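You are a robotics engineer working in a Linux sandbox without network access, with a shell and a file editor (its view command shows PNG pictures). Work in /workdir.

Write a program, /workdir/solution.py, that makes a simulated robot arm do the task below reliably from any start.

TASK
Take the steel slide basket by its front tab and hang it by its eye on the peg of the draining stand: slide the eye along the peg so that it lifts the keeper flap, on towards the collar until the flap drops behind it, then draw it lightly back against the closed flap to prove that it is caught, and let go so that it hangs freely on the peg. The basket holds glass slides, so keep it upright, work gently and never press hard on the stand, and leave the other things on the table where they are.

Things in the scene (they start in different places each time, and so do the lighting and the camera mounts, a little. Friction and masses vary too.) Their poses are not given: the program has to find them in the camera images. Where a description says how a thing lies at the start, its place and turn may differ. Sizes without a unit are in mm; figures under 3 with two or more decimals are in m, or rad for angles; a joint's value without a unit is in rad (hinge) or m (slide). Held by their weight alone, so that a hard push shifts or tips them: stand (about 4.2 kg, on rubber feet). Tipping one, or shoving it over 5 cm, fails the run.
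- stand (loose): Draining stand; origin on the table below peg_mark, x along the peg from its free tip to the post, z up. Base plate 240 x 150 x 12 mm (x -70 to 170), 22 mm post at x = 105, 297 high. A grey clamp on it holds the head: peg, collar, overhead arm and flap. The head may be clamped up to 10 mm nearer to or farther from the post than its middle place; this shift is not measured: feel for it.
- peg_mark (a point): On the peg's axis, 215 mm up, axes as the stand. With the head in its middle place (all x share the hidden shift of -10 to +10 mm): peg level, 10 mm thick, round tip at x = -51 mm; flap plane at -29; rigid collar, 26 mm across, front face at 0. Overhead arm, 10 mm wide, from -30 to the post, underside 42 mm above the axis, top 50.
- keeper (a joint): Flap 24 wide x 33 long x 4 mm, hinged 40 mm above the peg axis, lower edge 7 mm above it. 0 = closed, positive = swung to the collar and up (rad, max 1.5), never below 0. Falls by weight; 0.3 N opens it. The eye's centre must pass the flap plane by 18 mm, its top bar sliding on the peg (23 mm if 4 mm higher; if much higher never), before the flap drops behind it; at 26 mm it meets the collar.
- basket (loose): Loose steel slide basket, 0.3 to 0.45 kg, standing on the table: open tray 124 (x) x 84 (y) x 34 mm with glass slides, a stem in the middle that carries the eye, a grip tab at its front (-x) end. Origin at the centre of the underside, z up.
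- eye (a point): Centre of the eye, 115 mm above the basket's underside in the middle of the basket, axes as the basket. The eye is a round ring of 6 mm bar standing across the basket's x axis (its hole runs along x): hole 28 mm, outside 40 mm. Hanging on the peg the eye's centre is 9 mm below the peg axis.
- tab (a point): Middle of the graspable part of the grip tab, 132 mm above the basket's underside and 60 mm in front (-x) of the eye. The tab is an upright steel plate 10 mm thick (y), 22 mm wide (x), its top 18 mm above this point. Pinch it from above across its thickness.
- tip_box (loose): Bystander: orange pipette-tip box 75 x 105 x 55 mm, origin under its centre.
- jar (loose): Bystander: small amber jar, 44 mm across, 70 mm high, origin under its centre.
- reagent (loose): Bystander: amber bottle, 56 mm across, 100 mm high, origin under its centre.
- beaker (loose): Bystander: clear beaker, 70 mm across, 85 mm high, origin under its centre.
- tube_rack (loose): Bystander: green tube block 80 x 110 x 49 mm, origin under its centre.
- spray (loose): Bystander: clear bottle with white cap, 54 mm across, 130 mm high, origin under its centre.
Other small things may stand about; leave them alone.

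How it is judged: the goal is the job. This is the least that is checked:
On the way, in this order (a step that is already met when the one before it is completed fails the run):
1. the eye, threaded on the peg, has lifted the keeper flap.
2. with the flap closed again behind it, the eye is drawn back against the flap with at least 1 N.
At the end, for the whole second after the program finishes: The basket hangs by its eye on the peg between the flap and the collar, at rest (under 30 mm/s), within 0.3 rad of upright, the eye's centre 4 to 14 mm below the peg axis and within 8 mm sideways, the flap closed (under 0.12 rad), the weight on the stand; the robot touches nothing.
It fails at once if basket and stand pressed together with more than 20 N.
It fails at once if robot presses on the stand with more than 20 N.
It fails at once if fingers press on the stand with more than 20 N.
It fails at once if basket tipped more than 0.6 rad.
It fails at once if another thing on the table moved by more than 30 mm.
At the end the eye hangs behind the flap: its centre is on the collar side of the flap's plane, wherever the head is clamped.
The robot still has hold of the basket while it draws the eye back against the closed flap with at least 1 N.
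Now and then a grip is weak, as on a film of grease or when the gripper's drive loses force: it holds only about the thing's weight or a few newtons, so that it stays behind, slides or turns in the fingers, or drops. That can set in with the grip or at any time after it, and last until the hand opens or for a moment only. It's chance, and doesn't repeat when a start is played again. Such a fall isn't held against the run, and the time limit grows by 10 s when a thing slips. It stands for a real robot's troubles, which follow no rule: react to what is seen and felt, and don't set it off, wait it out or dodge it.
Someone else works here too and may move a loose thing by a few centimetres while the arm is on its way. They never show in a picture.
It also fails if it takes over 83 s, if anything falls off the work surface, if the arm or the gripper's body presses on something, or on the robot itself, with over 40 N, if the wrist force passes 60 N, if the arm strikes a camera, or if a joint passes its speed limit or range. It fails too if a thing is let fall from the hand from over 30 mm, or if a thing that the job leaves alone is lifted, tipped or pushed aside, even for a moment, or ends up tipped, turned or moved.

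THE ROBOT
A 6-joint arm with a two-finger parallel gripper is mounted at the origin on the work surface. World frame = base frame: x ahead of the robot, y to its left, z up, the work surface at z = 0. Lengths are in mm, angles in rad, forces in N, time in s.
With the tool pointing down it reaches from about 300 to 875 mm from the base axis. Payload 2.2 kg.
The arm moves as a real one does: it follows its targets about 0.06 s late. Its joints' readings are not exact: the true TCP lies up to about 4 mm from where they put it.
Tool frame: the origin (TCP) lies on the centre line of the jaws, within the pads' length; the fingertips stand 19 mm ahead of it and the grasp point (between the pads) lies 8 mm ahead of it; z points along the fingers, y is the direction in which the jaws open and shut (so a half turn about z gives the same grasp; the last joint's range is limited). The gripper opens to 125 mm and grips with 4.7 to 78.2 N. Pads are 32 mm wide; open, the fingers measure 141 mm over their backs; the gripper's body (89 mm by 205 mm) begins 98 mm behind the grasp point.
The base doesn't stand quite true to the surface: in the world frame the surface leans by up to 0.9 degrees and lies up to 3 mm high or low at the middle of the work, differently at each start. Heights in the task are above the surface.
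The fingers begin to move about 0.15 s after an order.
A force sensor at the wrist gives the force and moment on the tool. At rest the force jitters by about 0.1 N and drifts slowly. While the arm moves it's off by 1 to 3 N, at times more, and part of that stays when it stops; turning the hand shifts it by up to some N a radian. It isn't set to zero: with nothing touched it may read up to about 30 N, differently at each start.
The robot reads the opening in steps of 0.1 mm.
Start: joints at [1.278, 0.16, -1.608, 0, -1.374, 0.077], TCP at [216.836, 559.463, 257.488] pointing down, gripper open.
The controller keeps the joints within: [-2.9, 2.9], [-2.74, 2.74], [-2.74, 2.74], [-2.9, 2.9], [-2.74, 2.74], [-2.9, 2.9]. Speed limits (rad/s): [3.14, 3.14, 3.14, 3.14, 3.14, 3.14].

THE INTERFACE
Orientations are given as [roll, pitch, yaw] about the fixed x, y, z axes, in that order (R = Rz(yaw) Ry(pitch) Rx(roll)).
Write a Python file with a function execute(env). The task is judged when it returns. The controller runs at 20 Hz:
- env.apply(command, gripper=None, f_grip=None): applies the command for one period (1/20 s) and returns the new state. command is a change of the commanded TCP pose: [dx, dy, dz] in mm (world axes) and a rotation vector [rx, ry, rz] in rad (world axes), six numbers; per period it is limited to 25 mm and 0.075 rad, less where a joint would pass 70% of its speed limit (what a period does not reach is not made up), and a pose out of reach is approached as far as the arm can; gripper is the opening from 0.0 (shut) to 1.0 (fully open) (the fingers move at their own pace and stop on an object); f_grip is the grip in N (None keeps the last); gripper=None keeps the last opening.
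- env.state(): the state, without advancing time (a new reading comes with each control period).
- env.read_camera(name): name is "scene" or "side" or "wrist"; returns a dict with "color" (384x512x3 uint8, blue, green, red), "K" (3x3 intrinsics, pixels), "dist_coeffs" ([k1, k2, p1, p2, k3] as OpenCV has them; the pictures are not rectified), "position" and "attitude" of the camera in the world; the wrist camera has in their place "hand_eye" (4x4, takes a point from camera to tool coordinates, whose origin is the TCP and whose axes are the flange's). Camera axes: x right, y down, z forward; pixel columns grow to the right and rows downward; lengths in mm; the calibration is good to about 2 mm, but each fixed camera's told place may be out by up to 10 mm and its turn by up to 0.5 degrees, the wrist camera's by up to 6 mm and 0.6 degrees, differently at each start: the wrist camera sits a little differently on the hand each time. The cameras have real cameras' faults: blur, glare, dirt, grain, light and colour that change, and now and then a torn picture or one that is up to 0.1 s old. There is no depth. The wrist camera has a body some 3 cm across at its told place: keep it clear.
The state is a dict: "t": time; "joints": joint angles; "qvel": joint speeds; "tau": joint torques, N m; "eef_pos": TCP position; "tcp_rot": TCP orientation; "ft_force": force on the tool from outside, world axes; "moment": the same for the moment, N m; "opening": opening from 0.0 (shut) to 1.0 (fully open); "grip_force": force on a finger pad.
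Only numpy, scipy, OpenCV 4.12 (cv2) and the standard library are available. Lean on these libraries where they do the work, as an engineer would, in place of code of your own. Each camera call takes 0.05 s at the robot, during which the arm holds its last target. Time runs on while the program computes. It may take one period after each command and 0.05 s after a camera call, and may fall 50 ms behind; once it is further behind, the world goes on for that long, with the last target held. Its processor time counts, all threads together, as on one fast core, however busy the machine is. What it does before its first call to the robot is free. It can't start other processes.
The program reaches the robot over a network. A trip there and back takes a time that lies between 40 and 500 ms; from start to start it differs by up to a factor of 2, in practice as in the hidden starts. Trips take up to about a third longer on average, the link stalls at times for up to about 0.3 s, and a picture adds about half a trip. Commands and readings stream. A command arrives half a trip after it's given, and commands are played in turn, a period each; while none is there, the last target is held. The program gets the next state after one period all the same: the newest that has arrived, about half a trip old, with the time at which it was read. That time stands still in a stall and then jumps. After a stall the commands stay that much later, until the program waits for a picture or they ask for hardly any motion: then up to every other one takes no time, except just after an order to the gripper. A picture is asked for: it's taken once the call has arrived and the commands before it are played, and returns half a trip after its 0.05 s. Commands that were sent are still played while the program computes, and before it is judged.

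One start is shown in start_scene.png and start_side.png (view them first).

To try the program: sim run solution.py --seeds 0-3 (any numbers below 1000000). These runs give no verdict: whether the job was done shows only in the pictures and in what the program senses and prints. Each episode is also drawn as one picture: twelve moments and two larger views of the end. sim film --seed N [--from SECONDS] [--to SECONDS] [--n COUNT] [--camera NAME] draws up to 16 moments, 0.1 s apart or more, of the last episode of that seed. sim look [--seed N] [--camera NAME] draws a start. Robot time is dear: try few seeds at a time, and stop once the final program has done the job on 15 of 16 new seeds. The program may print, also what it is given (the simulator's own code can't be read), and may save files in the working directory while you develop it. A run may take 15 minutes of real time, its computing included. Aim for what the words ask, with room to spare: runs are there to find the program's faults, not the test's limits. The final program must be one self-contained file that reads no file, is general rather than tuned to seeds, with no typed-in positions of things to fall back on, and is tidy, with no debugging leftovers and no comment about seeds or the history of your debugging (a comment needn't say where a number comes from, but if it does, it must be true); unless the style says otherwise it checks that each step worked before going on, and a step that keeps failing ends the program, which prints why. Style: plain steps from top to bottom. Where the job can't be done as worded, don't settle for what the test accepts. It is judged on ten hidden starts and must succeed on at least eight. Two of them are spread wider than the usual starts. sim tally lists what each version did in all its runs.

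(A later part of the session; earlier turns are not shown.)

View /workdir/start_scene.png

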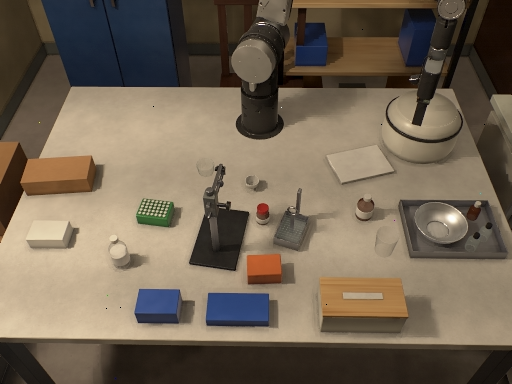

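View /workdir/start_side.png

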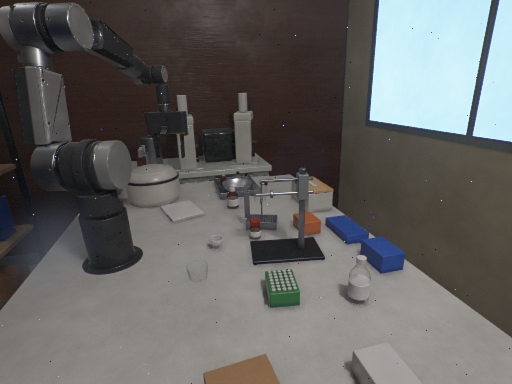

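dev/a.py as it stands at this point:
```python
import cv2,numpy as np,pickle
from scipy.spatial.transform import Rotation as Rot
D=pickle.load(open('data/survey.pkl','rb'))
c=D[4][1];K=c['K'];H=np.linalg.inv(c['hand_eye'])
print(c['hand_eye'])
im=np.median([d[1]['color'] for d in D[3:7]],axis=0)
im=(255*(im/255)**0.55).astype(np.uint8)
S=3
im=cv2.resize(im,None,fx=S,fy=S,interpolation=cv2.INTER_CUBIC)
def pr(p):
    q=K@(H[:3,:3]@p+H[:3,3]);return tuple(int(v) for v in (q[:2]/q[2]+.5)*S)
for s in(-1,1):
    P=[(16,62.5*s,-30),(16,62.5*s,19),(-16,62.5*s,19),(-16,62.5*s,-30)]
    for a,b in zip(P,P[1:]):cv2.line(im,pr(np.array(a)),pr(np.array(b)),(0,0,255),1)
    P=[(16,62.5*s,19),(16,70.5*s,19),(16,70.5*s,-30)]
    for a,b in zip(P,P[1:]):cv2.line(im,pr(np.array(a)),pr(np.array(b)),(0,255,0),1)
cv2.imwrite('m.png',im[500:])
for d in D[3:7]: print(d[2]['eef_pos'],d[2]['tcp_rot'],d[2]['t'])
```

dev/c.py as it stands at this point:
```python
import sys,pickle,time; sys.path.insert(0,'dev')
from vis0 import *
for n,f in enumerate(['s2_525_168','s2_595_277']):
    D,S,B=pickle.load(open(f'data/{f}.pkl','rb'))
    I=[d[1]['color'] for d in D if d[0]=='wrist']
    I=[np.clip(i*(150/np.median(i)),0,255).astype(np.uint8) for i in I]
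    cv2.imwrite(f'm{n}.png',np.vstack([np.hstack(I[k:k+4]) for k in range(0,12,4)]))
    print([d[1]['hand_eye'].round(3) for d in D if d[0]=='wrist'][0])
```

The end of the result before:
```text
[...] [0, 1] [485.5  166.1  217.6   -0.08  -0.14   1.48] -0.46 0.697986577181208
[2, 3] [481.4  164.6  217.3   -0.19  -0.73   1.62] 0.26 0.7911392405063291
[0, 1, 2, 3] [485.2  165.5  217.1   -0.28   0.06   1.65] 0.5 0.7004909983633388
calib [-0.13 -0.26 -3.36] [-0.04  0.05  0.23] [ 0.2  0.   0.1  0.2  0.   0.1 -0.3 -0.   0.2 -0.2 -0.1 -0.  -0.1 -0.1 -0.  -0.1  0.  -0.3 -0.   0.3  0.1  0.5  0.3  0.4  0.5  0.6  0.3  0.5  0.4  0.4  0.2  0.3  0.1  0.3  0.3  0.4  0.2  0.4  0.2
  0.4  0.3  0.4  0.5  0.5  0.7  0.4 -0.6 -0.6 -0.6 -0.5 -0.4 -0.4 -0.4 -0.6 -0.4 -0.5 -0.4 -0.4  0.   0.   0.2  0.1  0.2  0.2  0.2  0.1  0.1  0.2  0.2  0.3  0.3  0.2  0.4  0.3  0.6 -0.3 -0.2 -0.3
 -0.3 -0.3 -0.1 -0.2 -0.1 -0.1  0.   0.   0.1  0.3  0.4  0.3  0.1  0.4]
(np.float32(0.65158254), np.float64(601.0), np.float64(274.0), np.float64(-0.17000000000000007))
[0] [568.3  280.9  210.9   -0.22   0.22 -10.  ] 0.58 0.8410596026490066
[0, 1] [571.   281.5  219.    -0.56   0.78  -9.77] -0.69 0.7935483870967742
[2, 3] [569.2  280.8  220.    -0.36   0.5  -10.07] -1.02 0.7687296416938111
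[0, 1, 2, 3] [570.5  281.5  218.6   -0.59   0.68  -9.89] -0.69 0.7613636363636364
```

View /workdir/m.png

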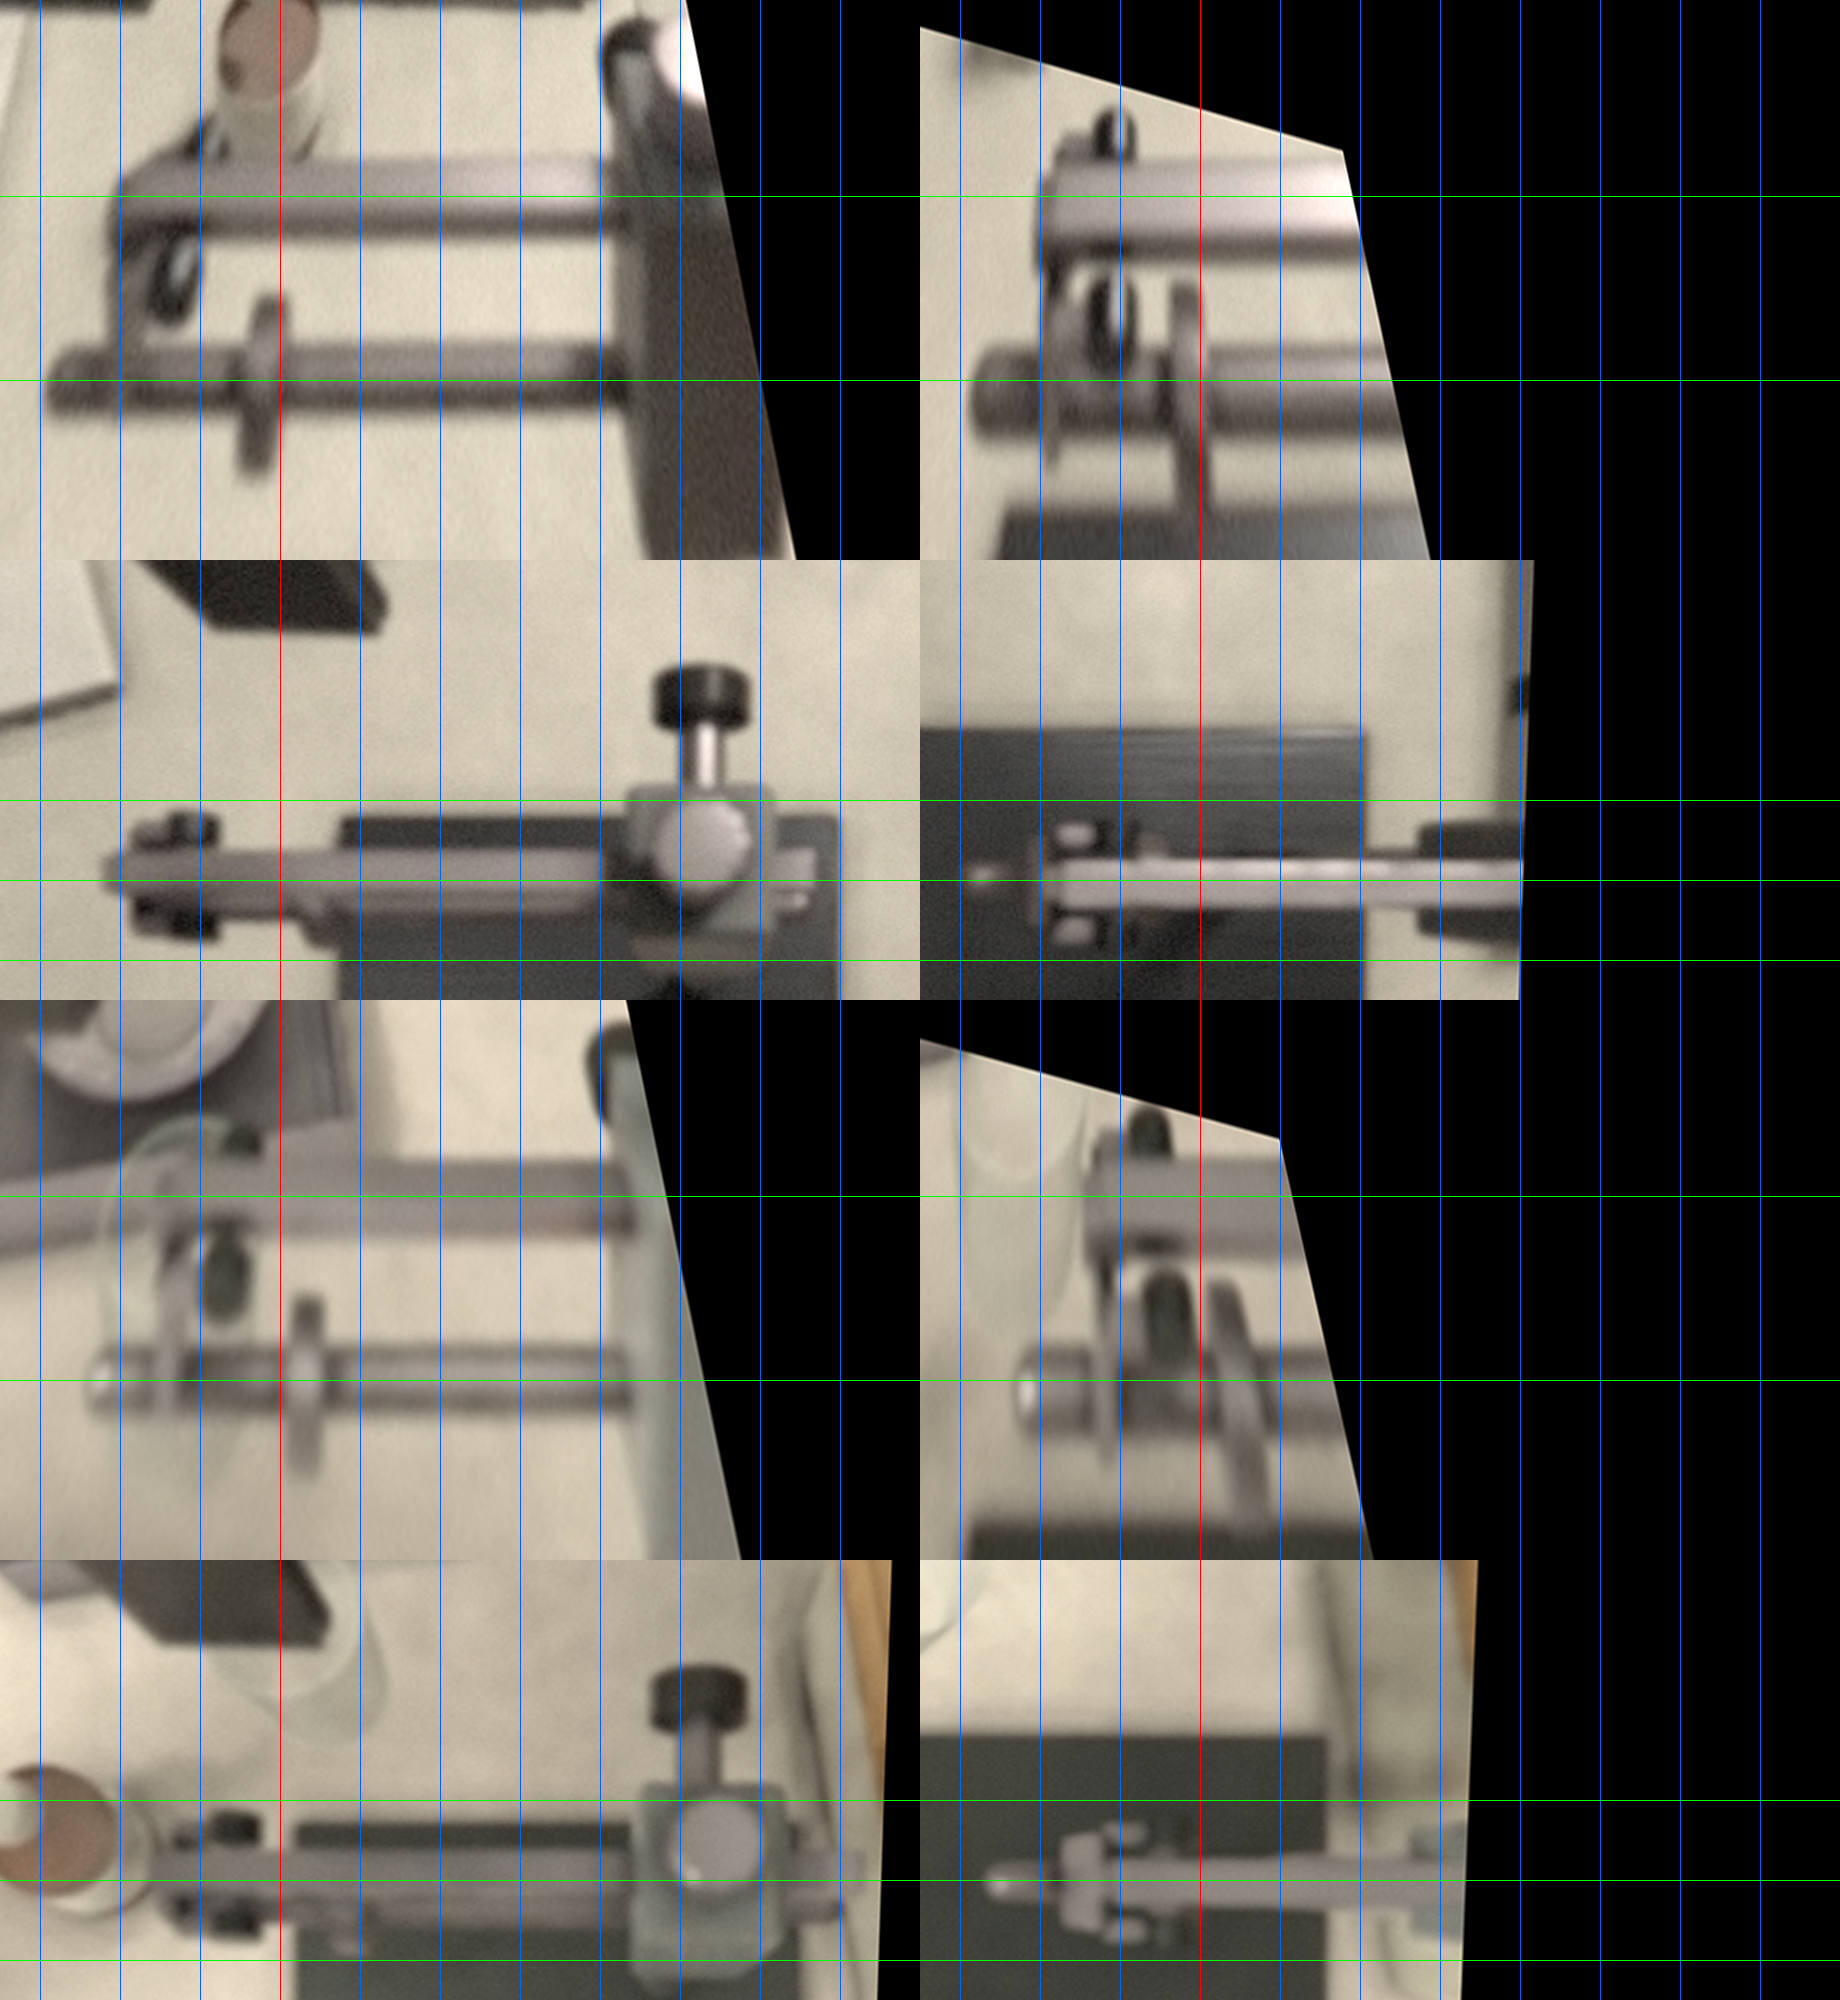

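```bash
cd /workdir; cat > part1.py <<'E'
"""Hang the slide basket by its eye on the peg of the draining stand.

The stand and the basket are found by matching their outlines to edges in the
pictures; the peg, the collar and the flap are then found by touch.
Lengths are in mm, angles in rad, forces in N.  Poses are 4x4 matrices.
"""
from collections import namedtuple

import cv2
import numpy as np
from numpy.linalg import inv, norm
from scipy.optimize import least_squares
from scipy.spatial.transform import Rotation

cv2.setNumThreads(1)

PEG_Z = 215.0           # stand frame, head in its middle place
PEG_TIP_X = -51.0
FLAP_X = -29.0
AT_COLLAR_X = -3.0      # the eye's centre when it meets the collar ...
AT_FLAP_X = -24.0       # ... and when it meets the back of the closed flap
HANG_DROP = 9.0         # the eye's centre below the peg axis when it hangs
EYE = np.array([0.0, 0.0, 115.0])       # basket frame
PINCH = np.array([-65.0, 0.0, 141.0])   # the TCP on the tab; the pads stay clear of the peg's tip
TRAVEL_Z = 345.0        # TCP height at which the empty hand clears the post
CARRY_Z = 150.0         # the basket's underside: above the bottles, the tray below the peg
GRIP = 70.0
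PERIOD = 0.05


class Failed(Exception):
    """A step failed and there is nothing left to try."""


class Slipped(Exception):
    """The basket no longer sits in the fingers as it was gripped."""


# ---------------------------------------------------------------- geometry

def pose(xyz=(0, 0, 0), rpy=(0, 0, 0)):
    T = np.eye(4)
    T[:3, :3] = Rotation.from_euler("xyz", rpy).as_matrix()
    T[:3, 3] = xyz
    return T


def nudge(p):
    """The pose for a shift p[:3] and a rotation vector p[3:6]."""
    T = np.eye(4)
    T[:3, :3] = cv2.Rodrigues(np.array(p[3:6], float))[0]
    T[:3, 3] = p[:3]
    return T


def hand_down(x, y, z, roll=0.0):
    return pose((x, y, z), (np.pi + roll, 0, 0))


def pitched(point, angle):
    """A turn about the y axis through a point."""
    return pose(point) @ pose(rpy=(0, angle, 0)) @ pose(-np.asarray(point, float))


def carry(T, points):
    return np.asarray(points, float) @ T[:3, :3].T + T[:3, 3]


def gap(A, B, point):
    """How far apart two poses put one point."""
    return norm(carry(A, point) - carry(B, point))


# ---------------------------------------------------------------- shapes

# A part is a box between corners a and b (radius 0), or a rod from a to b.
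# caps: distances from a rod's axis at which its end faces show as edges.
# slides: the part moves with the head's shift.
Part = namedtuple("Part", "a b radius spacing caps slides", defaults=((), False))
Outline = namedtuple("Outline", "points along outward part")

TRAY = Part((-62, -42, 0), (62, 42, 34), 0, 7)
TAB = Part((-71, -5, 34), (-49, 5, 150), 0, 9)
BASKET = [TRAY, TAB]
STAND = [Part((-70, -75, 2), (170, 75, 12), 0, 10),             # plate
         Part((105, 0, 12), (105, 0, 195), 11, 25),             # post
         Part((87, -18, 195), (123, 18, 278), 0, 60),           # clamp
         Part((-30, -5, 257), (87, 5, 265), 0, 9, (), True),    # overhead arm
         Part((PEG_TIP_X, 0, PEG_Z), (87, 0, PEG_Z), 5, 9, (-1.5, -0.5, 0.5, 1.5), True)]
HEAD = [Part((0, 0, PEG_Z), (8, 0, PEG_Z), 13, 8, (-11, -9.5, -8, 8, 9.5, 11), True),   # collar
        Part((-31, -12, 222), (-27, 12, 255), 0, 10, (), True),                         # flap
        Part((-14.5, -16, 253), (-14.5, 16, 253), 5.5, 4, (), True)]                    # its weights


def spaced(a, b, spacing):
    a, b = np.array(a, float), np.array(b, float)
    n = max(1, round(norm(b - a) / spacing))
    return a + np.outer((np.arange(n) + 0.5) / n, b - a)


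def bounds(part):
    ends = np.array([part.a, part.b], float)
    pad = part.radius * (ends[0] == ends[1])
    return np.array([ends.min(0) - pad, ends.max(0) + pad])


def hidden(points, viewpoint, box):
    """Which points lie behind a box."""
    s = (box[:, None] - viewpoint) / (points - viewpoint + 1e-9)
    enter, leave = s.min(0).max(1), s.max(0).min(1)
    return (enter < leave) & (enter < 0.995) & (leave > 0)


def silhouette(part, viewpoint):
    """Yield (points, direction along, direction outward) for each edge of a part's silhouette."""
    ends = np.array([part.a, part.b], float)
    if part.radius:
        axis = (ends[1] - ends[0]) / norm(ends[1] - ends[0])
        across = np.cross(axis, ends[0] - viewpoint)
        across /= norm(across)
        for end, sign in zip(ends, (-1, 1)):
            yield spaced(*ends, part.spacing) + sign * part.radius * across, axis, sign * across
            if part.caps:
                yield end + np.outer(part.caps, across), across, sign * axis
        return
    facing = np.array([viewpoint < ends[0], viewpoint > ends[1]])
    for a, b, c in ((0, 1, 2), (1, 2, 0), (2, 0, 1)):
        for i, j in ((0, 0), (0, 1), (1, 0), (1, 1)):
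            if facing[i, b] != facing[j, c]:
                edge, outward = ends.copy(), np.zeros(3)
                edge[:, b], edge[:, c] = ends[i, b], ends[j, c]
                outward[b], outward[c] = 2 * i - 1, 2 * j - 1
                yield spaced(*edge, part.spacing), np.eye(3)[a], outward


def stack(edges):
    """An Outline from a list of (points, along, outward, part number)."""
    counts = [len(edge[0]) for edge in edges]
    points, *rest = zip(*edges)
    return Outline(np.concatenate(points), *(np.repeat(column, counts, axis=0) for column in rest))


def select(outline, keep):
    return Outline(*(column[keep] for column in outline))


def shifted(model, shift):
    """The stand's model with the head clamped `shift` nearer to the post."""
    step = np.array([shift, 0, 0])
    return [p._replace(a=p.a + step, b=p.b + step) if p.slides else p for p in model]


# ---------------------------------------------------------------- vision

class View:
    """An undistorted picture, the camera's pose, and the boxes (pose, bounds) that block its sight."""
    BINS = 12

    def __init__(self, shot, camera, blockers=(), last_row=378):
        self.K, self.camera, self.blockers, self.last_row = shot["K"], camera, list(blockers), last_row
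        grey = cv2.undistort(shot["color"], shot["K"], shot["dist_coeffs"]).astype(np.float32).mean(2)
        self.grey = cv2.GaussianBlur(grey, (0, 0), 0.9)
        self.maps = None

    def project(self, T, points):
        q = carry(inv(self.camera) @ T, points) @ self.K.T
        return q[:, :2] / q[:, 2:]

    def outline(self, model, T):
        """The points of a model's outline that this view can see."""
        viewpoint = carry(inv(T), self.camera[:3, 3])
        edges = stack([(*edge, k) for k, part in enumerate(model) for edge in silhouette(part, viewpoint)])
        u, v = self.project(T, edges.points).T
        keep = (u > 5) & (u < self.grey.shape[1] - 6) & (v > 5) & (v < self.last_row)
        for k, part in enumerate(model):
            keep &= (edges.part == k) | ~hidden(edges.points, viewpoint, bounds(part))
        for frame, box in self.blockers:
            local = inv(frame) @ T
            keep &= ~hidden(carry(local, edges.points), carry(local, viewpoint), box)
        return select(edges, keep)

    def normals(self, T, edges):
        """Pixels of an outline's points, and its outward normals there."""
        pixels = self.project(T, edges.points)
        along = self.project(T, edges.points + edges.along) - pixels
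        normals = along[:, ::-1] * (1, -1) / (norm(along, axis=1)[:, None] + 1e-9)
        side = ((self.project(T, edges.points + edges.outward) - pixels) * normals).sum(1)
        return pixels, normals * np.where(side < 0, -1, 1)[:, None]

    def edge_maps(self):
        """For each edge direction, a picture of how clearly (0 to 1) such an edge is near."""
        if self.maps is None:
            log = np.log(self.grey + 0.15 * np.median(self.grey) + 1)
            size, angle = cv2.cartToPolar(cv2.Sobel(log, -1, 1, 0) / 8, cv2.Sobel(log, -1, 0, 1) / 8)
            size /= size + max(0.015, 3 * np.median(size))
            cos, sin = np.cos(2 * angle), np.sin(2 * angle)
            self.maps = np.zeros((self.BINS, *log.shape), np.float32)
            for k, turn in enumerate(np.linspace(0, 2 * np.pi, self.BINS, endpoint=False, dtype=np.float32)):
                match = size * np.maximum(cos * np.cos(turn) + sin * np.sin(turn), 0) ** 2
                match = cv2.GaussianBlur(cv2.dilate(match, np.ones((3, 3), np.uint8)), (0, 0), 0.7)
                self.maps[k, 1:self.last_row, 1:-1] = match[1:self.last_row, 1:-1]
        return self.maps

    def scores(self, model, T, offsets):
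        """How well the outline lies on edges with the model at T plus each world offset."""
        edges, maps = self.outline(model, T), self.edge_maps()
        if len(edges.points) < 8:
            return np.zeros(len(offsets))
        normals = self.normals(T, edges)[1]
        bins = np.round(np.arctan2(normals[:, 1], normals[:, 0]) / np.pi * self.BINS).astype(int) % self.BINS
        lens = self.K @ inv(self.camera)[:3]
        base = (carry(T, edges.points) @ lens[:, :3].T + lens[:, 3]).astype(np.float32)
        extra = (offsets @ lens[:, :3].T).astype(np.float32)
        x, y, z = (base[:, k] + extra[:, k:k + 1] for k in range(3))
        _, rows, columns = maps.shape
        u = np.clip(x / z + 0.5, 0, columns - 1).astype(np.int32)
        v = np.clip(y / z + 0.5, 0, rows - 1).astype(np.int32)
        return maps.ravel()[(bins * rows + v) * columns + u].mean(1)

    def nearest_edges(self, pixels, normals, reach, dark_inside=False):
        """The clearest edge within reach along each normal: its pixel and a weight (0 to 1)."""
        steps = np.arange(-reach - 1, reach + 1.01, 0.5)
        profile = 0
        for aside in (-1.5, 0, 1.5):
            at = (pixels + aside * normals[:, ::-1] * (1, -1))[:, None] + steps[:, None] * normals[:, None]
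            profile += cv2.remap(self.grey, at.astype(np.float32), None, cv2.INTER_LINEAR,
                                 borderMode=cv2.BORDER_REPLICATE) / 3
        slope = 2 * np.gradient(profile, axis=1)
        slope = slope if dark_inside else abs(slope)
        before, here, after = slope[:, :-2], slope[:, 1:-1], slope[:, 2:]
        peaks = (here >= before) & (here > after)
        best = np.arange(len(pixels)), (peaks * here * np.exp(-0.5 * (steps[1:-1] / reach) ** 2)).argmax(1)
        bend = np.minimum((before - 2 * here + after)[best], -1e-6)
        offset = steps[1:-1][best[1]] + np.clip(0.25 * (before - after)[best] / bend, -0.5, 0.5)
        contrast = here[best] / (profile[:, 1:-1][best] + 5)
        return pixels + offset[:, None] * normals, peaks[best] * np.clip(contrast / 0.04, 0, 1)


def grid(span, step, frame=np.eye(4)):
    """World offsets that cover a square in a frame's xy plane."""
    ticks = np.arange(-span, span + 1e-6, step)
    return np.stack(np.meshgrid(ticks, ticks, [0.0]), -1).reshape(-1, 3) @ frame[:3, :3].T


def search(view, model, poses, offsets):
    """The best (score, pose) among all the poses, each tried at all the offsets."""
    found = []
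    for T in poses:
        scores = view.scores(model, T, offsets)
        found.append((scores.max(), pose(offsets[scores.argmax()]) @ T))
    return max(found, key=lambda item: item[0])


def search_near(view, model, T):
    """Search the table around T, as far as a thing may have been moved."""
    turns = [T @ pose(rpy=(0, 0, yaw)) for yaw in np.arange(-0.4, 0.41, 0.05)]
    T = search(view, model, turns, grid(64, 4, T))[1]
    turns = [T @ pose(rpy=(0, 0, yaw)) for yaw in np.arange(-0.05, 0.051, 0.025)]
    return search(view, model, turns, grid(9, 1.5, T))[1]


def solve(misses, start, spread, scale):
    """Least squares that shrugs off misses beyond `scale` pixels, with a prior `spread` on each unknown."""
    free = spread > 0

    def unknowns(x):
        p = np.zeros(len(spread))
        p[free] = x * spread[free]
        return p

    def residuals(x):
        r = misses(unknowns(x)) / scale
        return np.r_[0.6 * scale * np.sign(r) * np.sqrt(np.log1p(r * r)), x]

    return unknowns(least_squares(residuals, start[free] / spread[free], ftol=1e-4, max_nfev=15).x)


Fit = namedtuple("Fit", "pose shift quality")
# Prior spreads of: x, y, z, roll, pitch, yaw, the head's shift, blur's swelling of the first part (pixels).
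FREE = np.array([20, 20, 8, 0.009, 0.009, 0.1, 0, 0.7])
FREE_HEAD = np.array([20, 20, 8, 0.009, 0.009, 0.1, 5, 0.7])
ON_TABLE = np.array([20, 20, 0, 0, 0, 0.1, 0, 0.7])
IN_HAND = np.array([3, 1.5, 3, 0.005, 0.02, 0.01, 0, 0.7])
ON_PEG = np.array([10, 3, 2, 0.02, 0.05, 0.1, 0, 0.7])


def fit(views, model, T, spread, shift=0.0, reaches=(7, 4, 3)):
    """Pull a model onto the edges in the views; quality is the share of its outline that lies on one."""
    p = np.zeros(8)
    slides = np.outer([part.slides for part in model], (1, 0, 0))
    for reach in reaches:
        matches = []
        for view in views:
            edges = view.outline(shifted(model, shift + p[6]), T @ nudge(p))
            if len(edges.points) < 8:
                return Fit(T, shift, 0.0)
            pixels, normals = view.normals(T @ nudge(p), edges)
            matches.append((view, edges.points - slides[edges.part] * p[6], edges.part, normals,
                            *view.nearest_edges(pixels, normals, reach)))

        def misses(q):
            X = T @ nudge(q)
            return np.concatenate([
                weight * (((view.project(X, points + slides[part] * q[6]) - found) * normals).sum(1)
                          + q[7] * (part == 0))
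                for view, points, part, normals, found, weight in matches])

        p = solve(misses, p, spread, reach / 4)
    weights = np.concatenate([match[-1] for match in matches])
    return Fit(T @ nudge(p), shift + p[6], np.mean((abs(misses(p)) < 1.5 * weights) & (weights > 0.3)))


def calibrate(shots):
    """The wrist camera's pose on the hand, corrected by where it sees the open fingers."""
    edges = []
    for s in (-1, 1):
        for a, b, outward in (((12, 62.5 * s, 19), (-13, 62.5 * s, 19), (0, -s, 1)),
                              ((-16, 62.5 * s, 15), (-16, 62.5 * s, -30), (-1, -s, 0)),
                              ((16, 69.4 * s, 15), (16, 72.6 * s, -35), (1, s, 0))):
            edges.append((spaced(a, b, 2.5), np.subtract(b, a) / norm(np.subtract(b, a)), outward, 0))
    edges, tool, told, p = stack(edges), np.eye(4), shots[0]["hand_eye"], np.zeros(6)
    views = [View(shot, told) for shot in shots]
    for reach in (18, 8, 4, 3):
        pixels, normals = views[0].normals(tool, edges)
        matches = [view.nearest_edges(pixels, normals, reach, dark_inside=True) for view in views]

        def misses(q):
            views[0].camera = told @ nudge(q)
            pixels = views[0].project(tool, edges.points)
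            return np.concatenate([weight * ((pixels - found) * normals).sum(1) for found, weight in matches])

        p = solve(misses, p, np.array([4, 4, 4, 0.004, 0.004, 0.005]), reach / 4)
        weights = np.concatenate([weight for _, weight in matches])
        quality = np.mean((abs(misses(p)) < 1.5 * weights) & (weights > 0.3))
    return Fit(told @ nudge(p), 0.0, quality)


def fit_stand(views, T):
    """The stand's pose and the head's shift from views on both sides of it."""
    T = fit(views, STAND, T, FREE, reaches=(9, 5)).pose
    shifts = np.arange(-13, 13.1, 1.0)
    ends = [STAND[-1]._replace(spacing=200)] + HEAD
    score = sum(view.scores(ends, T, np.outer(shifts, T[:3, 0])) for view in views)
    return fit(views, STAND + HEAD, T, FREE_HEAD, shifts[score.argmax()], reaches=(4, 3))

E
cat > dev/f.py <<'E'
import sys,pickle,time; sys.path.insert(0,'.')
from part1 import *
np.set_printoptions(suppress=True,linewidth=200)
def show(X): return np.r_[X[:3,3].round(1),np.degrees(Rotation.from_matrix(X[:3,:3]).as_euler('xyz')).round(2)]
def mkview(d,H):
    tool=pose(d[2]['eef_pos'],d[2]['tcp_rot']); h=d[2]['opening']*62.5
    return View(d[1],tool@H,[(tool,np.array([(-19,min(s*(h-3),s*(h+16)),-100),(19,max(s*(h-3),s*(h+16)),22)])) for s in(-1,1)],305)
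for f in ['s2_525_168','s2_595_277']:
    D,S,B=pickle.load(open(f'data/{f}.pkl','rb')); W=[d for d in D if d[0]=='wrist']
    t=time.process_time()
    c=calibrate([d[1] for d in W[:2]]);H=c.pose;print(show(H),c.quality,time.process_time()-t)
    vs=[mkview(d,H) for d in W]
    t=time.process_time();S=search_near(vs[2],STAND,S);print(show(S),time.process_time()-t)
    for k in([0,1],[0,2],[0,9]):
        t=time.process_time();r=fit_stand([vs[i] for i in k],S);print(k,show(r.pose@pose((r.shift,0,215))),r.shift,r.quality,time.process_time()-t)
    for i in (4,5,6):
        b=search_near(vs[i],BASKET,B); r=fit([vs[i]],BASKET,b,FREE);print(i,show(r.pose@pose(PINCH)),r.quality)
    for k in ([4,5],[5,6],[4,5,6]):
        r=fit([vs[i] for i in k],BASKET,b,FREE);print(k,show(r.pose@pose(PINCH)),r.quality)
    ih=inv(pose(W[7][2]['eef_pos'],W[7][2]['tcp_rot']))@r.pose; ih=pose((63,0,140),(np.pi,0,0))
    for i in range(7,12):
        tool=pose(W[i][2]['eef_pos'],W[i][2]['tcp_rot']); r=fit([vs[i]],BASKET,tool@ih,IN_HAND); print(i,show(inv(tool)@r.pose@pose(EYE)),r.quality)
E
OMP_NUM_THREADS=1 OPENBLAS_NUM_THREADS=1 python3 dev/f.py
```

```text
[  76.9    17.6  -182.9   -13.88    0.15   90.21] 0.9583333333333334 0.023622682999999978
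[514.6  166.6    0.     0.     0.     2.86] 0.06563193700000003
[0, 1] [507.2  166.8  217.2   -0.11  -0.55   1.41] -6.510346322391565 0.7115384615384616 0.07233811099999998
[0, 2] [506.6  166.2  216.7   -0.15  -0.2    1.57] -7.3781286210260975 0.7560975609756098 0.0389498989999999
[0, 9] [508.5  166.2  213.7   -0.01  -0.91   1.36] -3.131003642407667 0.7319148936170212 0.05831134800000004
4 [ 554.5  -127.9   132.4     0.02   -0.08  -15.99] 0.8787878787878788
5 [ 542.9  -107.5   130.7    -0.24   -0.13  -16.06] 0.8876404494382022
6 [ 544.3  -108.4   131.9    -0.22   -0.12  -15.76] 0.8764044943820225
[4, 5] [ 542.8  -107.4   129.3    -0.22   -0.26  -16.07] 0.5478723404255319
[5, 6] [ 543.9  -108.    132.2    -0.3    -0.28  -15.9 ] 0.8314606741573034
[4, 5, 6] [ 543.8  -107.9   131.4    -0.31   -0.41  -15.87] 0.6389891696750902
7 [  63.4     0.8    29.7  -179.96    0.08    0.07] 0.8260869565217391
8 [  61.     -0.2    24.8  -179.96    0.47    0.1 ] 0.7941176470588235
9 [  61.     -0.2    24.2  -179.97    0.5     0.11] 0.8823529411764706
10 [ 59.4    1.6   25.7  179.99   0.07   0.45] 0.835820895522388
11 [ 60.5    0.7   25.5  179.99   0.01   0.2 ] 0.8484848484848485
[  76.2    17.5  -189.4   -13.92    0.09   90.21] 0.9479166666666666 0.023665500000000006
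[599.4  278.7    0.     0.     0.   -10.03] 0.05819356599999992
[0, 1] [602.7  276.2  217.9   -0.53   0.86  -9.77] 1.9792272830535615 0.8014981273408239 0.05414641199999992
[0, 2] [602.5  276.2  218.    -0.33   0.66  -9.87] 3.2603531616370187 0.8723404255319149 0.03367530200000002
[0, 9] [604.3  275.3  216.2   -0.41   0.86  -9.66] 3.281830375256589 0.7092511013215859 0.04889246600000008
4 [ 505.6  -222.7   138.4    -0.37    0.08  -23.67] 0.8673469387755102
5 [ 502.4  -220.4   144.9     0.28    0.01  -22.19] 0.8222222222222222
6 [ 507.2  -223.5   136.9    -0.03   -0.2   -21.7 ] 0.7222222222222222
[4, 5] [ 505.5  -222.4   141.3    -0.03   -0.04  -21.48] 0.6149732620320856
[5, 6] [ 505.5  -222.4   133.8    -0.07   -0.27  -22.04] 0.7039106145251397
[4, 5, 6] [ 504.8  -221.7   133.5    -0.28   -0.23  -21.91] 0.6498194945848376
7 [  60.     -1.5    28.4  -179.97    0.62   -0.02] 0.6764705882352942
8 [  60.5    -1.5    28.7  -179.99    0.13    0.21] 0.8529411764705882
9 [ 63.8   0.4  22.5 180.   -0.3   0.2] 0.9852941176470589
10 [ 63.6   -0.    22.8  179.99  -0.07  -0.13] 0.9558823529411765
11 [ 63.4   -0.    23.2  180.     0.04  -0.11] 0.8823529411764706
```

```bash
cd /workdir; cat > dev/g.py <<'E'
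exec(open('dev/f.py').read().split("for f in")[0])
def over(d,v,model,T,S=4,box=(150,10,330,290)):
    im=d[1]['color']; im=np.clip(im*(150/np.median(im)),0,255).astype(np.uint8)
    im=cv2.resize(im,None,fx=S,fy=S,interpolation=cv2.INTER_CUBIC)
    e=v.outline(model,T); px,n=v.normals(T,e); f,w=v.nearest_edges(px,n,4)
    for p,q,ww in zip(px,f,w):
        cv2.circle(im,tuple(int(a) for a in (p+.5)*S),2,(0,0,255),-1)
        if ww>.3:cv2.circle(im,tuple(int(a) for a in (q+.5)*S),1,(0,255,0),-1)
    return im[box[1]*S:box[3]*S,box[0]*S:box[2]*S]
rows=[]
for f in ['s2_525_168','s2_595_277']:
    D,S,B=pickle.load(open(f'data/{f}.pkl','rb')); W=[d for d in D if d[0]=='wrist']
    H=calibrate([d[1] for d in W[:2]]).pose
    vs=[mkview(d,H) for d in W]; row=[]
    for i in (4,5,6):
        b=search_near(vs[i],BASKET,B); r=fit([vs[i]],BASKET,b,FREE); row.append(over(W[i],vs[i],BASKET,r.pose,3))
    i=8;tool=pose(W[i][2]['eef_pos'],W[i][2]['tcp_rot']); r=fit([vs[i]],BASKET,tool@pose((63,0,140),(np.pi,0,0)),IN_HAND);row.append(over(W[i],vs[i],BASKET,r.pose,3))
    rows.append(np.hstack(row))
cv2.imwrite('m.png',np.vstack(rows))
E
python3 dev/g.py
```

View /workdir/m.png

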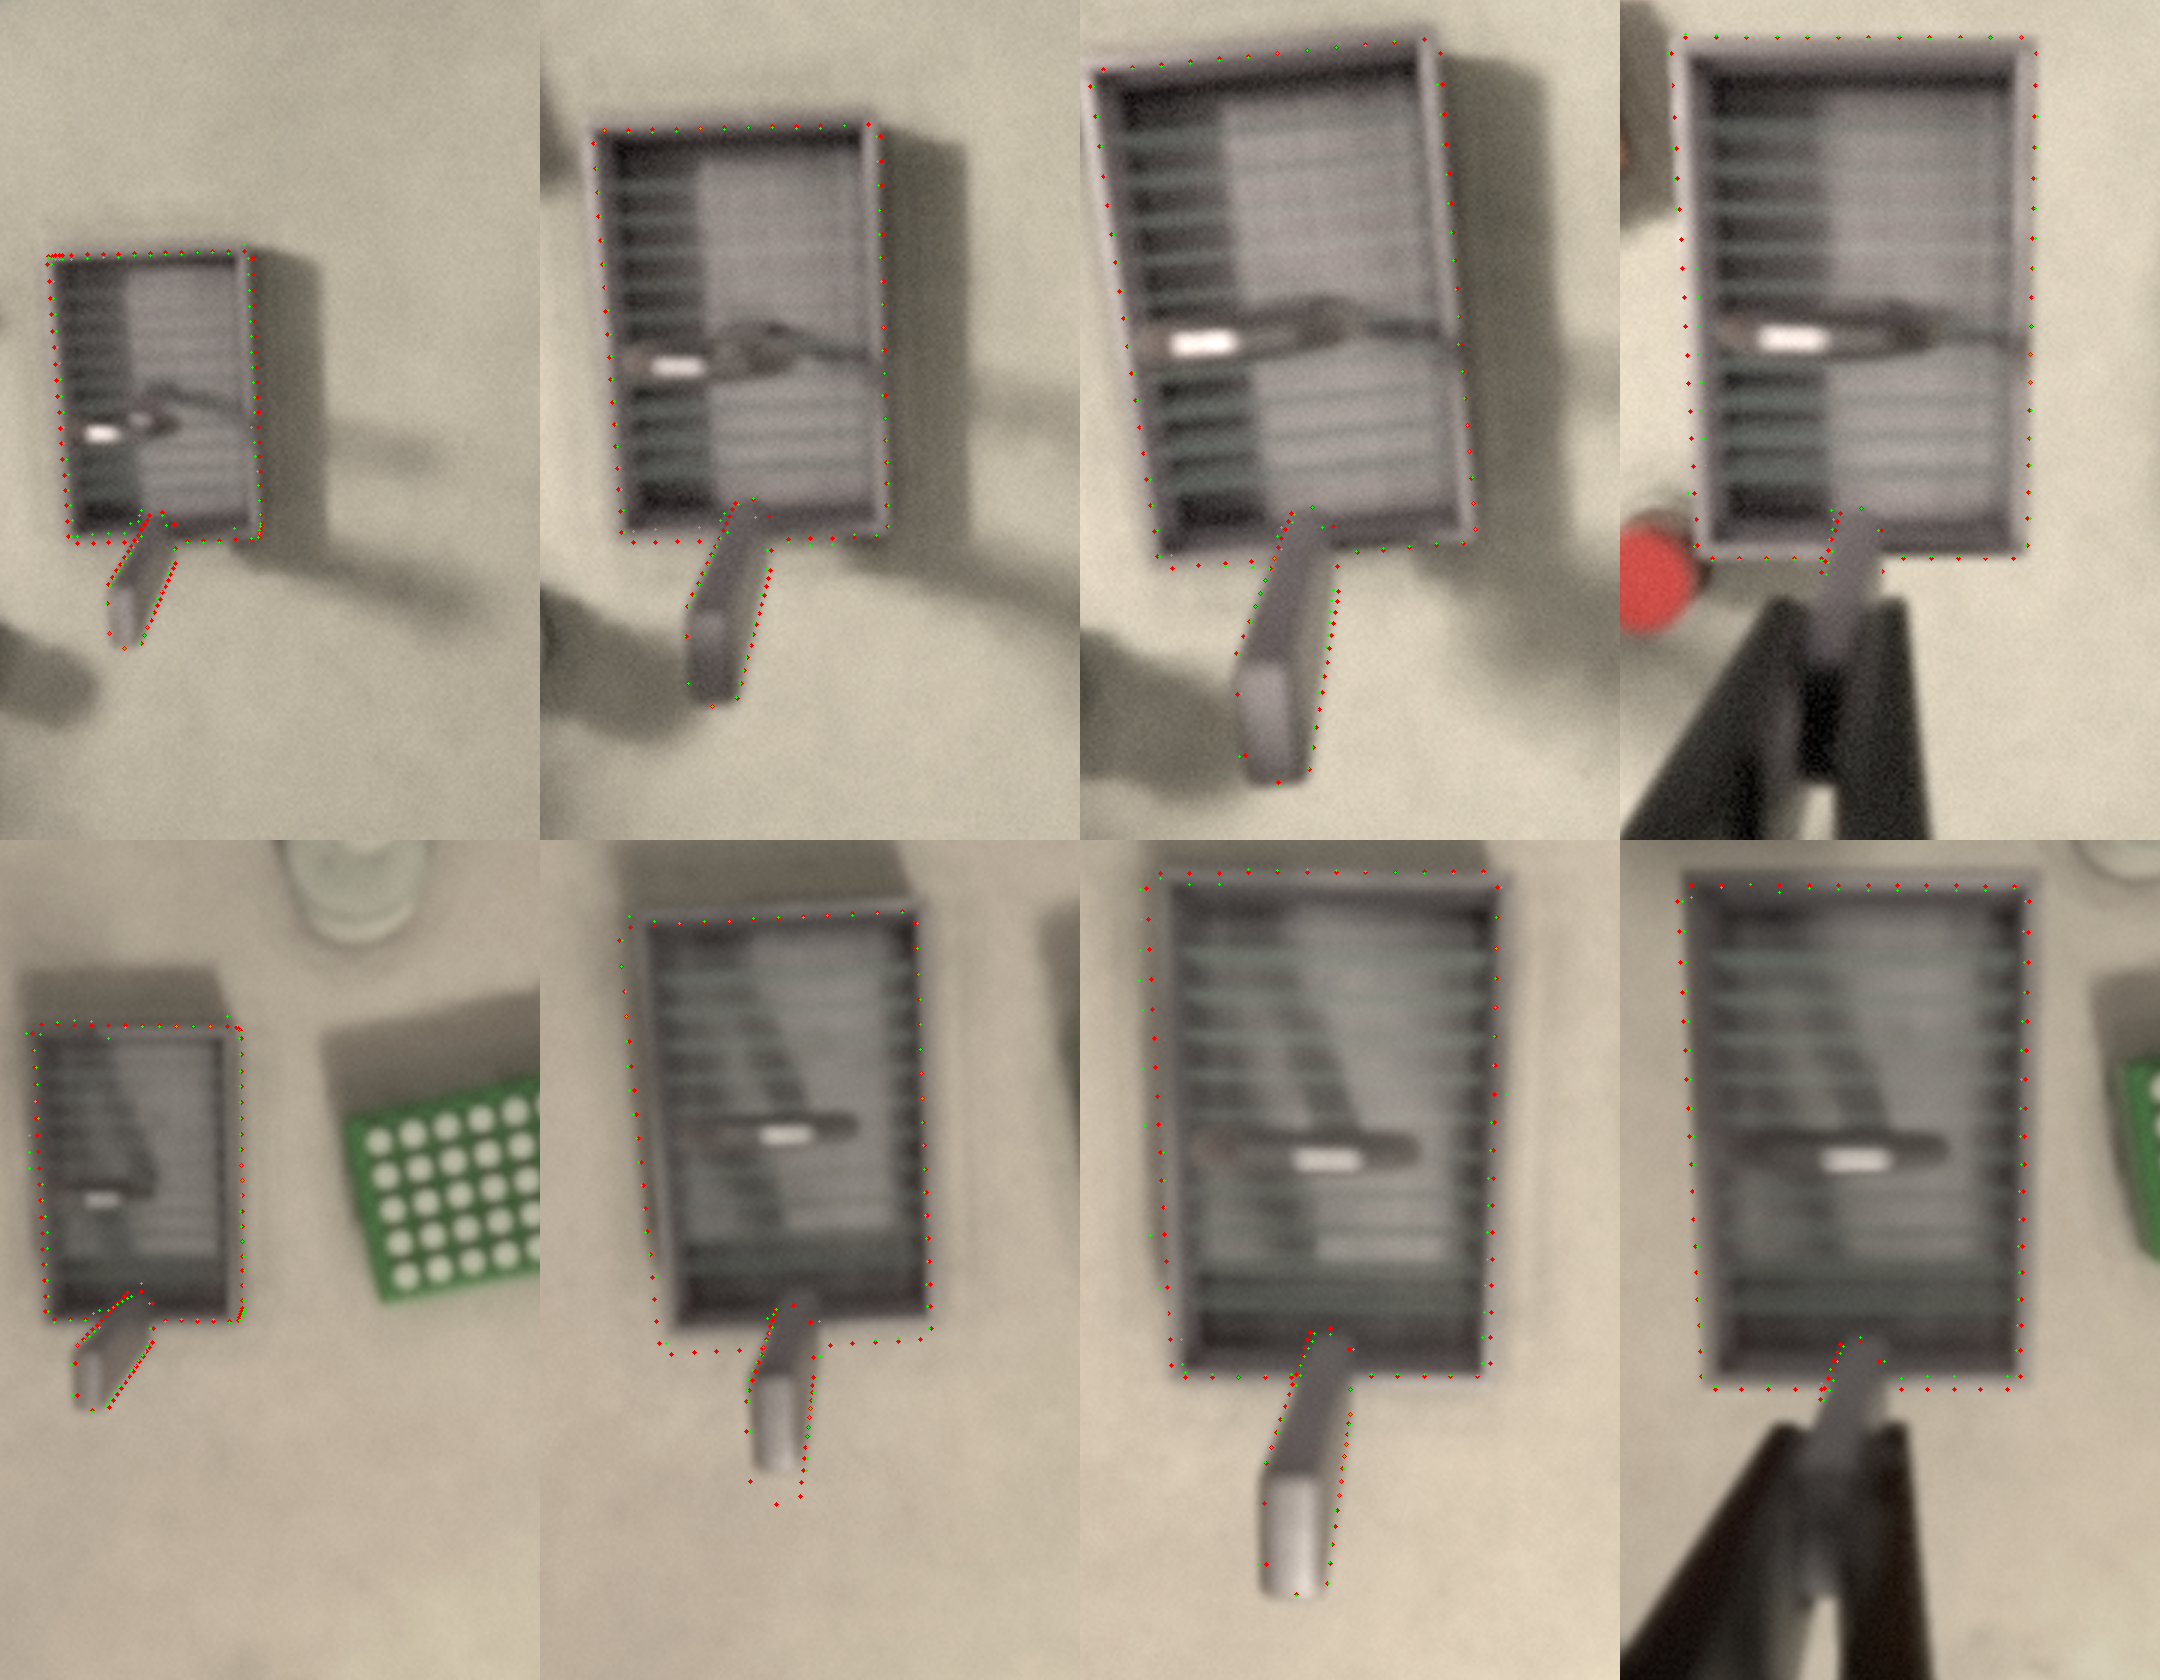

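```bash
cd /workdir; cat > dev/h.py <<'E'
exec(open('dev/f.py').read().split("for f in")[0])
from scipy.signal import find_peaks
for f in ['s2_525_168','s2_595_277']:
    D,S,B=pickle.load(open(f'data/{f}.pkl','rb')); W=[d for d in D if d[0]=='wrist']
    H=calibrate([d[1] for d in W[:2]]).pose
    for i in (8,9,10,11):
        v=mkview(W[i],H);tool=pose(W[i][2]['eef_pos'],W[i][2]['tcp_rot']); T=tool@pose((63,0,139),(np.pi,0,0))
        s=np.arange(-72,72,.1)
        for ax in(0,1):
            a,b=np.meshgrid(s,np.r_[np.arange(-30,-14),np.arange(14,30)] if ax==0 else np.arange(-45,-10))
            P=np.stack([a,b,0*a+34] if ax==0 else [b,a,0*a+34],-1)
            q=v.project(T,P.reshape(-1,3)).reshape(*a.shape,2).astype(np.float32)
            g=cv2.remap(v.grey,q,None,cv2.INTER_CUBIC).mean(0); d=np.gradient(cv2.GaussianBlur(g[None],(0,0),3)[0])*10
            k=find_peaks(abs(d),height=1.2)[0]; k=k[abs(abs(s[k])-(60,40)[ax])<9]
            print(f,i,'xy'[ax],[(round(float(s[j]),1),round(float(d[j]*np.sign(s[j])),1)) for j in k])
E
python3 dev/h.py
```

```text
s2_525_168 8 x [(-62.4, 7.4), (-61.8, 7.4), (-59.1, 3.2), (-58.3, 3.3), (52.9, 7.9), (56.7, 8.3), (60.7, 11.4)]
s2_525_168 8 y [(-41.9, 9.3), (-37.4, 4.5), (-32.0, -2.7), (34.4, 3.9), (39.2, 11.6)]
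s2_525_168 9 x [(-59.2, 8.6), (52.9, 7.5), (56.9, 11.6), (61.5, -4.5)]
s2_525_168 9 y [(-41.6, 7.2), (-35.0, -2.1), (-32.2, -2.3), (34.5, 3.2), (38.8, 7.9)]
s2_525_168 10 x [(-64.9, 7.8), (-60.8, 6.6), (-51.3, -2.6), (54.4, 10.1), (58.3, -14.6)]
s2_525_168 10 y [(-48.4, -1.2), (-47.9, -1.2), (-43.2, 6.2), (-39.9, 4.6), (-34.2, -1.8), (32.3, 3.0), (37.2, 7.4), (40.2, 9.1)]
s2_525_168 11 x [(-64.5, 4.1), (-63.8, 4.3), (-63.1, 4.4), (-59.9, 7.1), (55.5, 4.9), (58.9, -4.2), (61.5, 1.4)]
s2_525_168 11 y [(-42.1, -1.9), (-38.7, 2.8), (-34.9, -2.1), (33.4, 2.9), (41.0, 9.3)]
s2_595_277 8 x [(-61.6, 16.3), (-61.0, 17.0), (-60.2, 17.0), (-59.5, 16.4), (-53.8, 5.5), (58.1, 13.0), (63.0, 12.1)]
s2_595_277 8 y [(-42.9, 12.7), (-42.7, 12.7), (-38.9, 18.4), (-33.2, -4.5), (-32.7, -4.6), (42.2, 17.1)]
s2_595_277 9 x [(-62.6, 18.4), (-53.7, 8.1), (54.9, 8.2), (57.7, 8.5), (62.8, 2.0)]
s2_595_277 9 y [(-42.9, 20.9), (-38.7, 13.2), (-33.3, -5.1), (33.9, 6.3), (42.6, 5.8)]
s2_595_277 10 x [(-62.5, 15.0), (-53.7, 7.9), (-53.0, 7.9), (54.8, 8.8), (58.1, 6.6), (63.2, -21.9)]
s2_595_277 10 y [(-47.2, 1.6), (-42.9, 9.8), (-38.0, 9.1), (-33.3, -4.1), (34.1, 6.1), (37.6, 3.4), (41.8, -3.3), (45.9, 13.3)]
s2_595_277 11 x [(-68.1, 1.6), (-67.4, 1.7), (-66.4, 1.8), (-62.5, 8.2), (-58.8, -1.7), (-53.7, 7.6), (-53.0, 7.6), (54.7, 10.7), (63.0, -15.4)]
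s2_595_277 11 y [(-42.5, 15.2), (-37.8, 6.3), (-37.3, 6.2), (-33.3, -4.2), (-32.7, -4.2), (34.1, 6.4), (40.5, -2.2), (47.5, 1.5), (47.9, 1.5), (48.9, 1.5)]
```

```bash
cd /workdir; python3 - <<'E'
s=open('part1.py').read()
s=s.replace('''TRAY = Part((-62, -42, 0), (62, 42, 34), 0, 7)
TAB = Part((-71, -5, 34), (-49, 5, 150), 0, 9)
BASKET = [TRAY, TAB]
''','''TRAY = Part((-62, -42, 0), (62, 42, 34), 0, 8)
TAB = Part((-71, -5, 34), (-49, 5, 150), 0, 10)
BASKET_FROM_AFAR = [TRAY, TAB, Part((0, 0, 34), (0, 0, 95), 3, 15)]
BASKET = [Part((-62, -42, 34), (62, 42, 34), 0, 8),             # the rim's outer edge
          Part((-58, -38, 34), (58, 38, 34), 0, 8),             # its inner edge
          TAB,
          Part((-71, -5, 150), (-49, 5, 150), 0, 2.5)]          # the tab's top
''')
s=s.replace('''def search(view, model, poses, offsets):
    """The best (score, pose) among all the poses, each tried at all the offsets."""
    found = []
    for T in poses:
        scores = view.scores(model, T, offsets)
''','''def search(views, model, poses, offsets):
    """The best (score, pose) among all the poses, each tried at all the offsets."""
    found = []
    for T in poses:
        scores = np.mean([view.scores(model, T, offsets) for view in views], axis=0)
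''')
a=s.index('def grid(');b=s.index('def search(')
s=s[:a]+'''def grid(span, step, heights=(0.0,)):
    """Offsets that cover a square at each of some heights."""
    ticks = np.arange(-span, span + 1e-6, step)
    return np.stack(np.meshgrid(ticks, ticks, heights), -1).reshape(-1, 3)


def turns(T, span, step):
    """A pose turned to either side about its z axis."""
    return [T @ pose(rpy=(0, 0, yaw)) for yaw in np.arange(-span, span + 1e-6, step)]


'''+s[b:]
a=s.index('def search_near(');b=s.index('def solve(')
s=s[:a]+'''def search_near(view, model, T):
    """Search the table around T, as far as a thing may have been moved."""
    T = search([view], model, turns(T, 0.4, 0.05), grid(63, 3))[1]
    return search([view], model, turns(T, 0.05, 0.025), grid(7, 1))[1]


'''+s[b:]
s=s.replace("reaches=(7, 4, 3)","reaches=(3, 2, 2)")
s=s.replace(", blur's swelling of the first part (pixels).",".").replace(", 0.7])","])").replace("p = np.zeros(8)","p = np.zeros(7)")
s=s.replace('''(((view.project(X, points + slides[part] * q[6]) - found) * normals).sum(1)
                          + q[7] * (part == 0))''','''((view.project(X, points + slides[part] * q[6]) - found) * normals).sum(1)''')
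s+='''
def fit_basket(views, T, spread=FREE):
    """The basket's pose near T; the rim's close pairs of edges need a fine search before the fit."""
    T = search(views, BASKET, turns(T, 0.03, 0.015), grid(6, 1, np.arange(-9, 9.1, 1.5)))[1]
    return fit(views, BASKET, T, spread)

'''
open('part1.py','w').write(s)
s=open('dev/f.py').read()
s=s.replace("fit([vs[i]],BASKET,b,FREE)","fit_basket([vs[i]],b)").replace("fit([vs[i] for i in k],BASKET,b,FREE)","fit_basket([vs[i] for i in k],b)").replace("fit([vs[i]],BASKET,tool@ih,IN_HAND)","fit_basket([vs[i]],tool@ih,IN_HAND)")
open('dev/f.py','w').write(s)
E
OMP_NUM_THREADS=1 OPENBLAS_NUM_THREADS=1 python3 dev/f.py
```

```text
[  76.9    17.6  -182.9   -13.88    0.15   90.21] 0.9583333333333334 0.024176372999999973
[514.   168.     0.     0.     0.     1.43] 0.102661055
[0, 1] [506.6  166.8  216.1   -0.14  -0.96   1.39] -5.251347497217807 0.7203065134099617 0.07028021899999998
[0, 2] [506.6  166.2  216.8   -0.    -0.24   1.54] -7.603194999076381 0.7386759581881533 0.03578817599999995
[0, 9] [508.6  166.2  213.8    0.05  -0.97   1.34] -3.110657785344964 0.7167381974248928 0.049295073999999994
4 [ 553.2  -126.4   127.5    -0.09   -0.1   -16.62] 0.7452229299363057
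5 [ 545.4  -109.1   137.8     0.19   -0.23  -17.71] 0.6753246753246753
6 [ 543.6  -108.1   131.2    -0.28   -0.39  -15.36] 0.6948051948051948
[4, 5] [ 545.4  -109.7   140.9     0.47   -0.07  -15.34] 0.5144694533762058
[5, 6] [ 543.4  -107.7   130.5    -0.54   -0.5   -15.3 ] 0.672077922077922
[4, 5, 6] [ 543.5  -107.8   130.9    -0.45   -0.48  -15.31] 0.5237068965517241
7 [ 60.3    0.4   35.7  179.98  -0.32   0.37] 0.794392523364486
8 [  59.2     0.9    34.9  -180.      0.04    0.51] 0.794392523364486
9 [  61.     -0.2    23.5  -179.98    0.54    0.14] 0.8679245283018868
10 [ 57.     1.5   33.6  179.98  -0.19   1.78] 0.5523809523809524
11 [ 60.3    0.5   25.9  179.99   0.15   0.25] 0.7452830188679245
[  76.2    17.5  -189.4   -13.92    0.09   90.21] 0.9479166666666666 0.03365535400000019
[600.   279.     0.     0.     0.   -10.03] 0.08601671300000002
[0, 1] [602.   276.3  215.4   -0.48   0.85  -9.85] 1.5370464763763771 0.7940074906367042 0.06407683899999994
[0, 2] [602.5  276.3  217.8   -0.32   0.68  -9.9 ] 3.120563996169678 0.8434163701067615 0.029025105999999967
[0, 9] [604.3  275.5  215.7   -0.37   0.89  -9.86] 3.1308284989525466 0.6885964912280702 0.051537879000000064
4 [ 505.7  -221.8   142.     -0.28    0.08  -25.1 ] 0.717948717948718
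5 [ 503.8  -220.4   131.5    -0.25    0.05  -22.54] 0.7077922077922078
6 [ 504.4  -223.4   132.8    -0.27   -0.09  -23.4 ] 0.5974025974025974
[4, 5] [ 506.2  -222.7   144.9    -0.36    0.19  -23.54] 0.667741935483871
[5, 6] [ 504.2  -220.5   132.6    -0.32    0.08  -22.39] 0.6785714285714286
[4, 5, 6] [ 505.2  -221.4   136.1    -0.46    0.24  -22.02] 0.6551724137931034
7 [ 60.6   -2.    32.9  179.99   0.13   0.13] 0.5420560747663551
8 [ 63.8    0.7   21.1  179.99  -0.28   0.36] 0.7570093457943925
9 [ 62.9    0.5   19.7  179.98   0.16   0.25] 0.8095238095238095
10 [ 63.1    0.1   20.3  179.98   0.17  -0.13] 0.7641509433962265
11 [ 63.6   -0.    21.1  179.98  -0.05  -0.06] 0.6822429906542056
```

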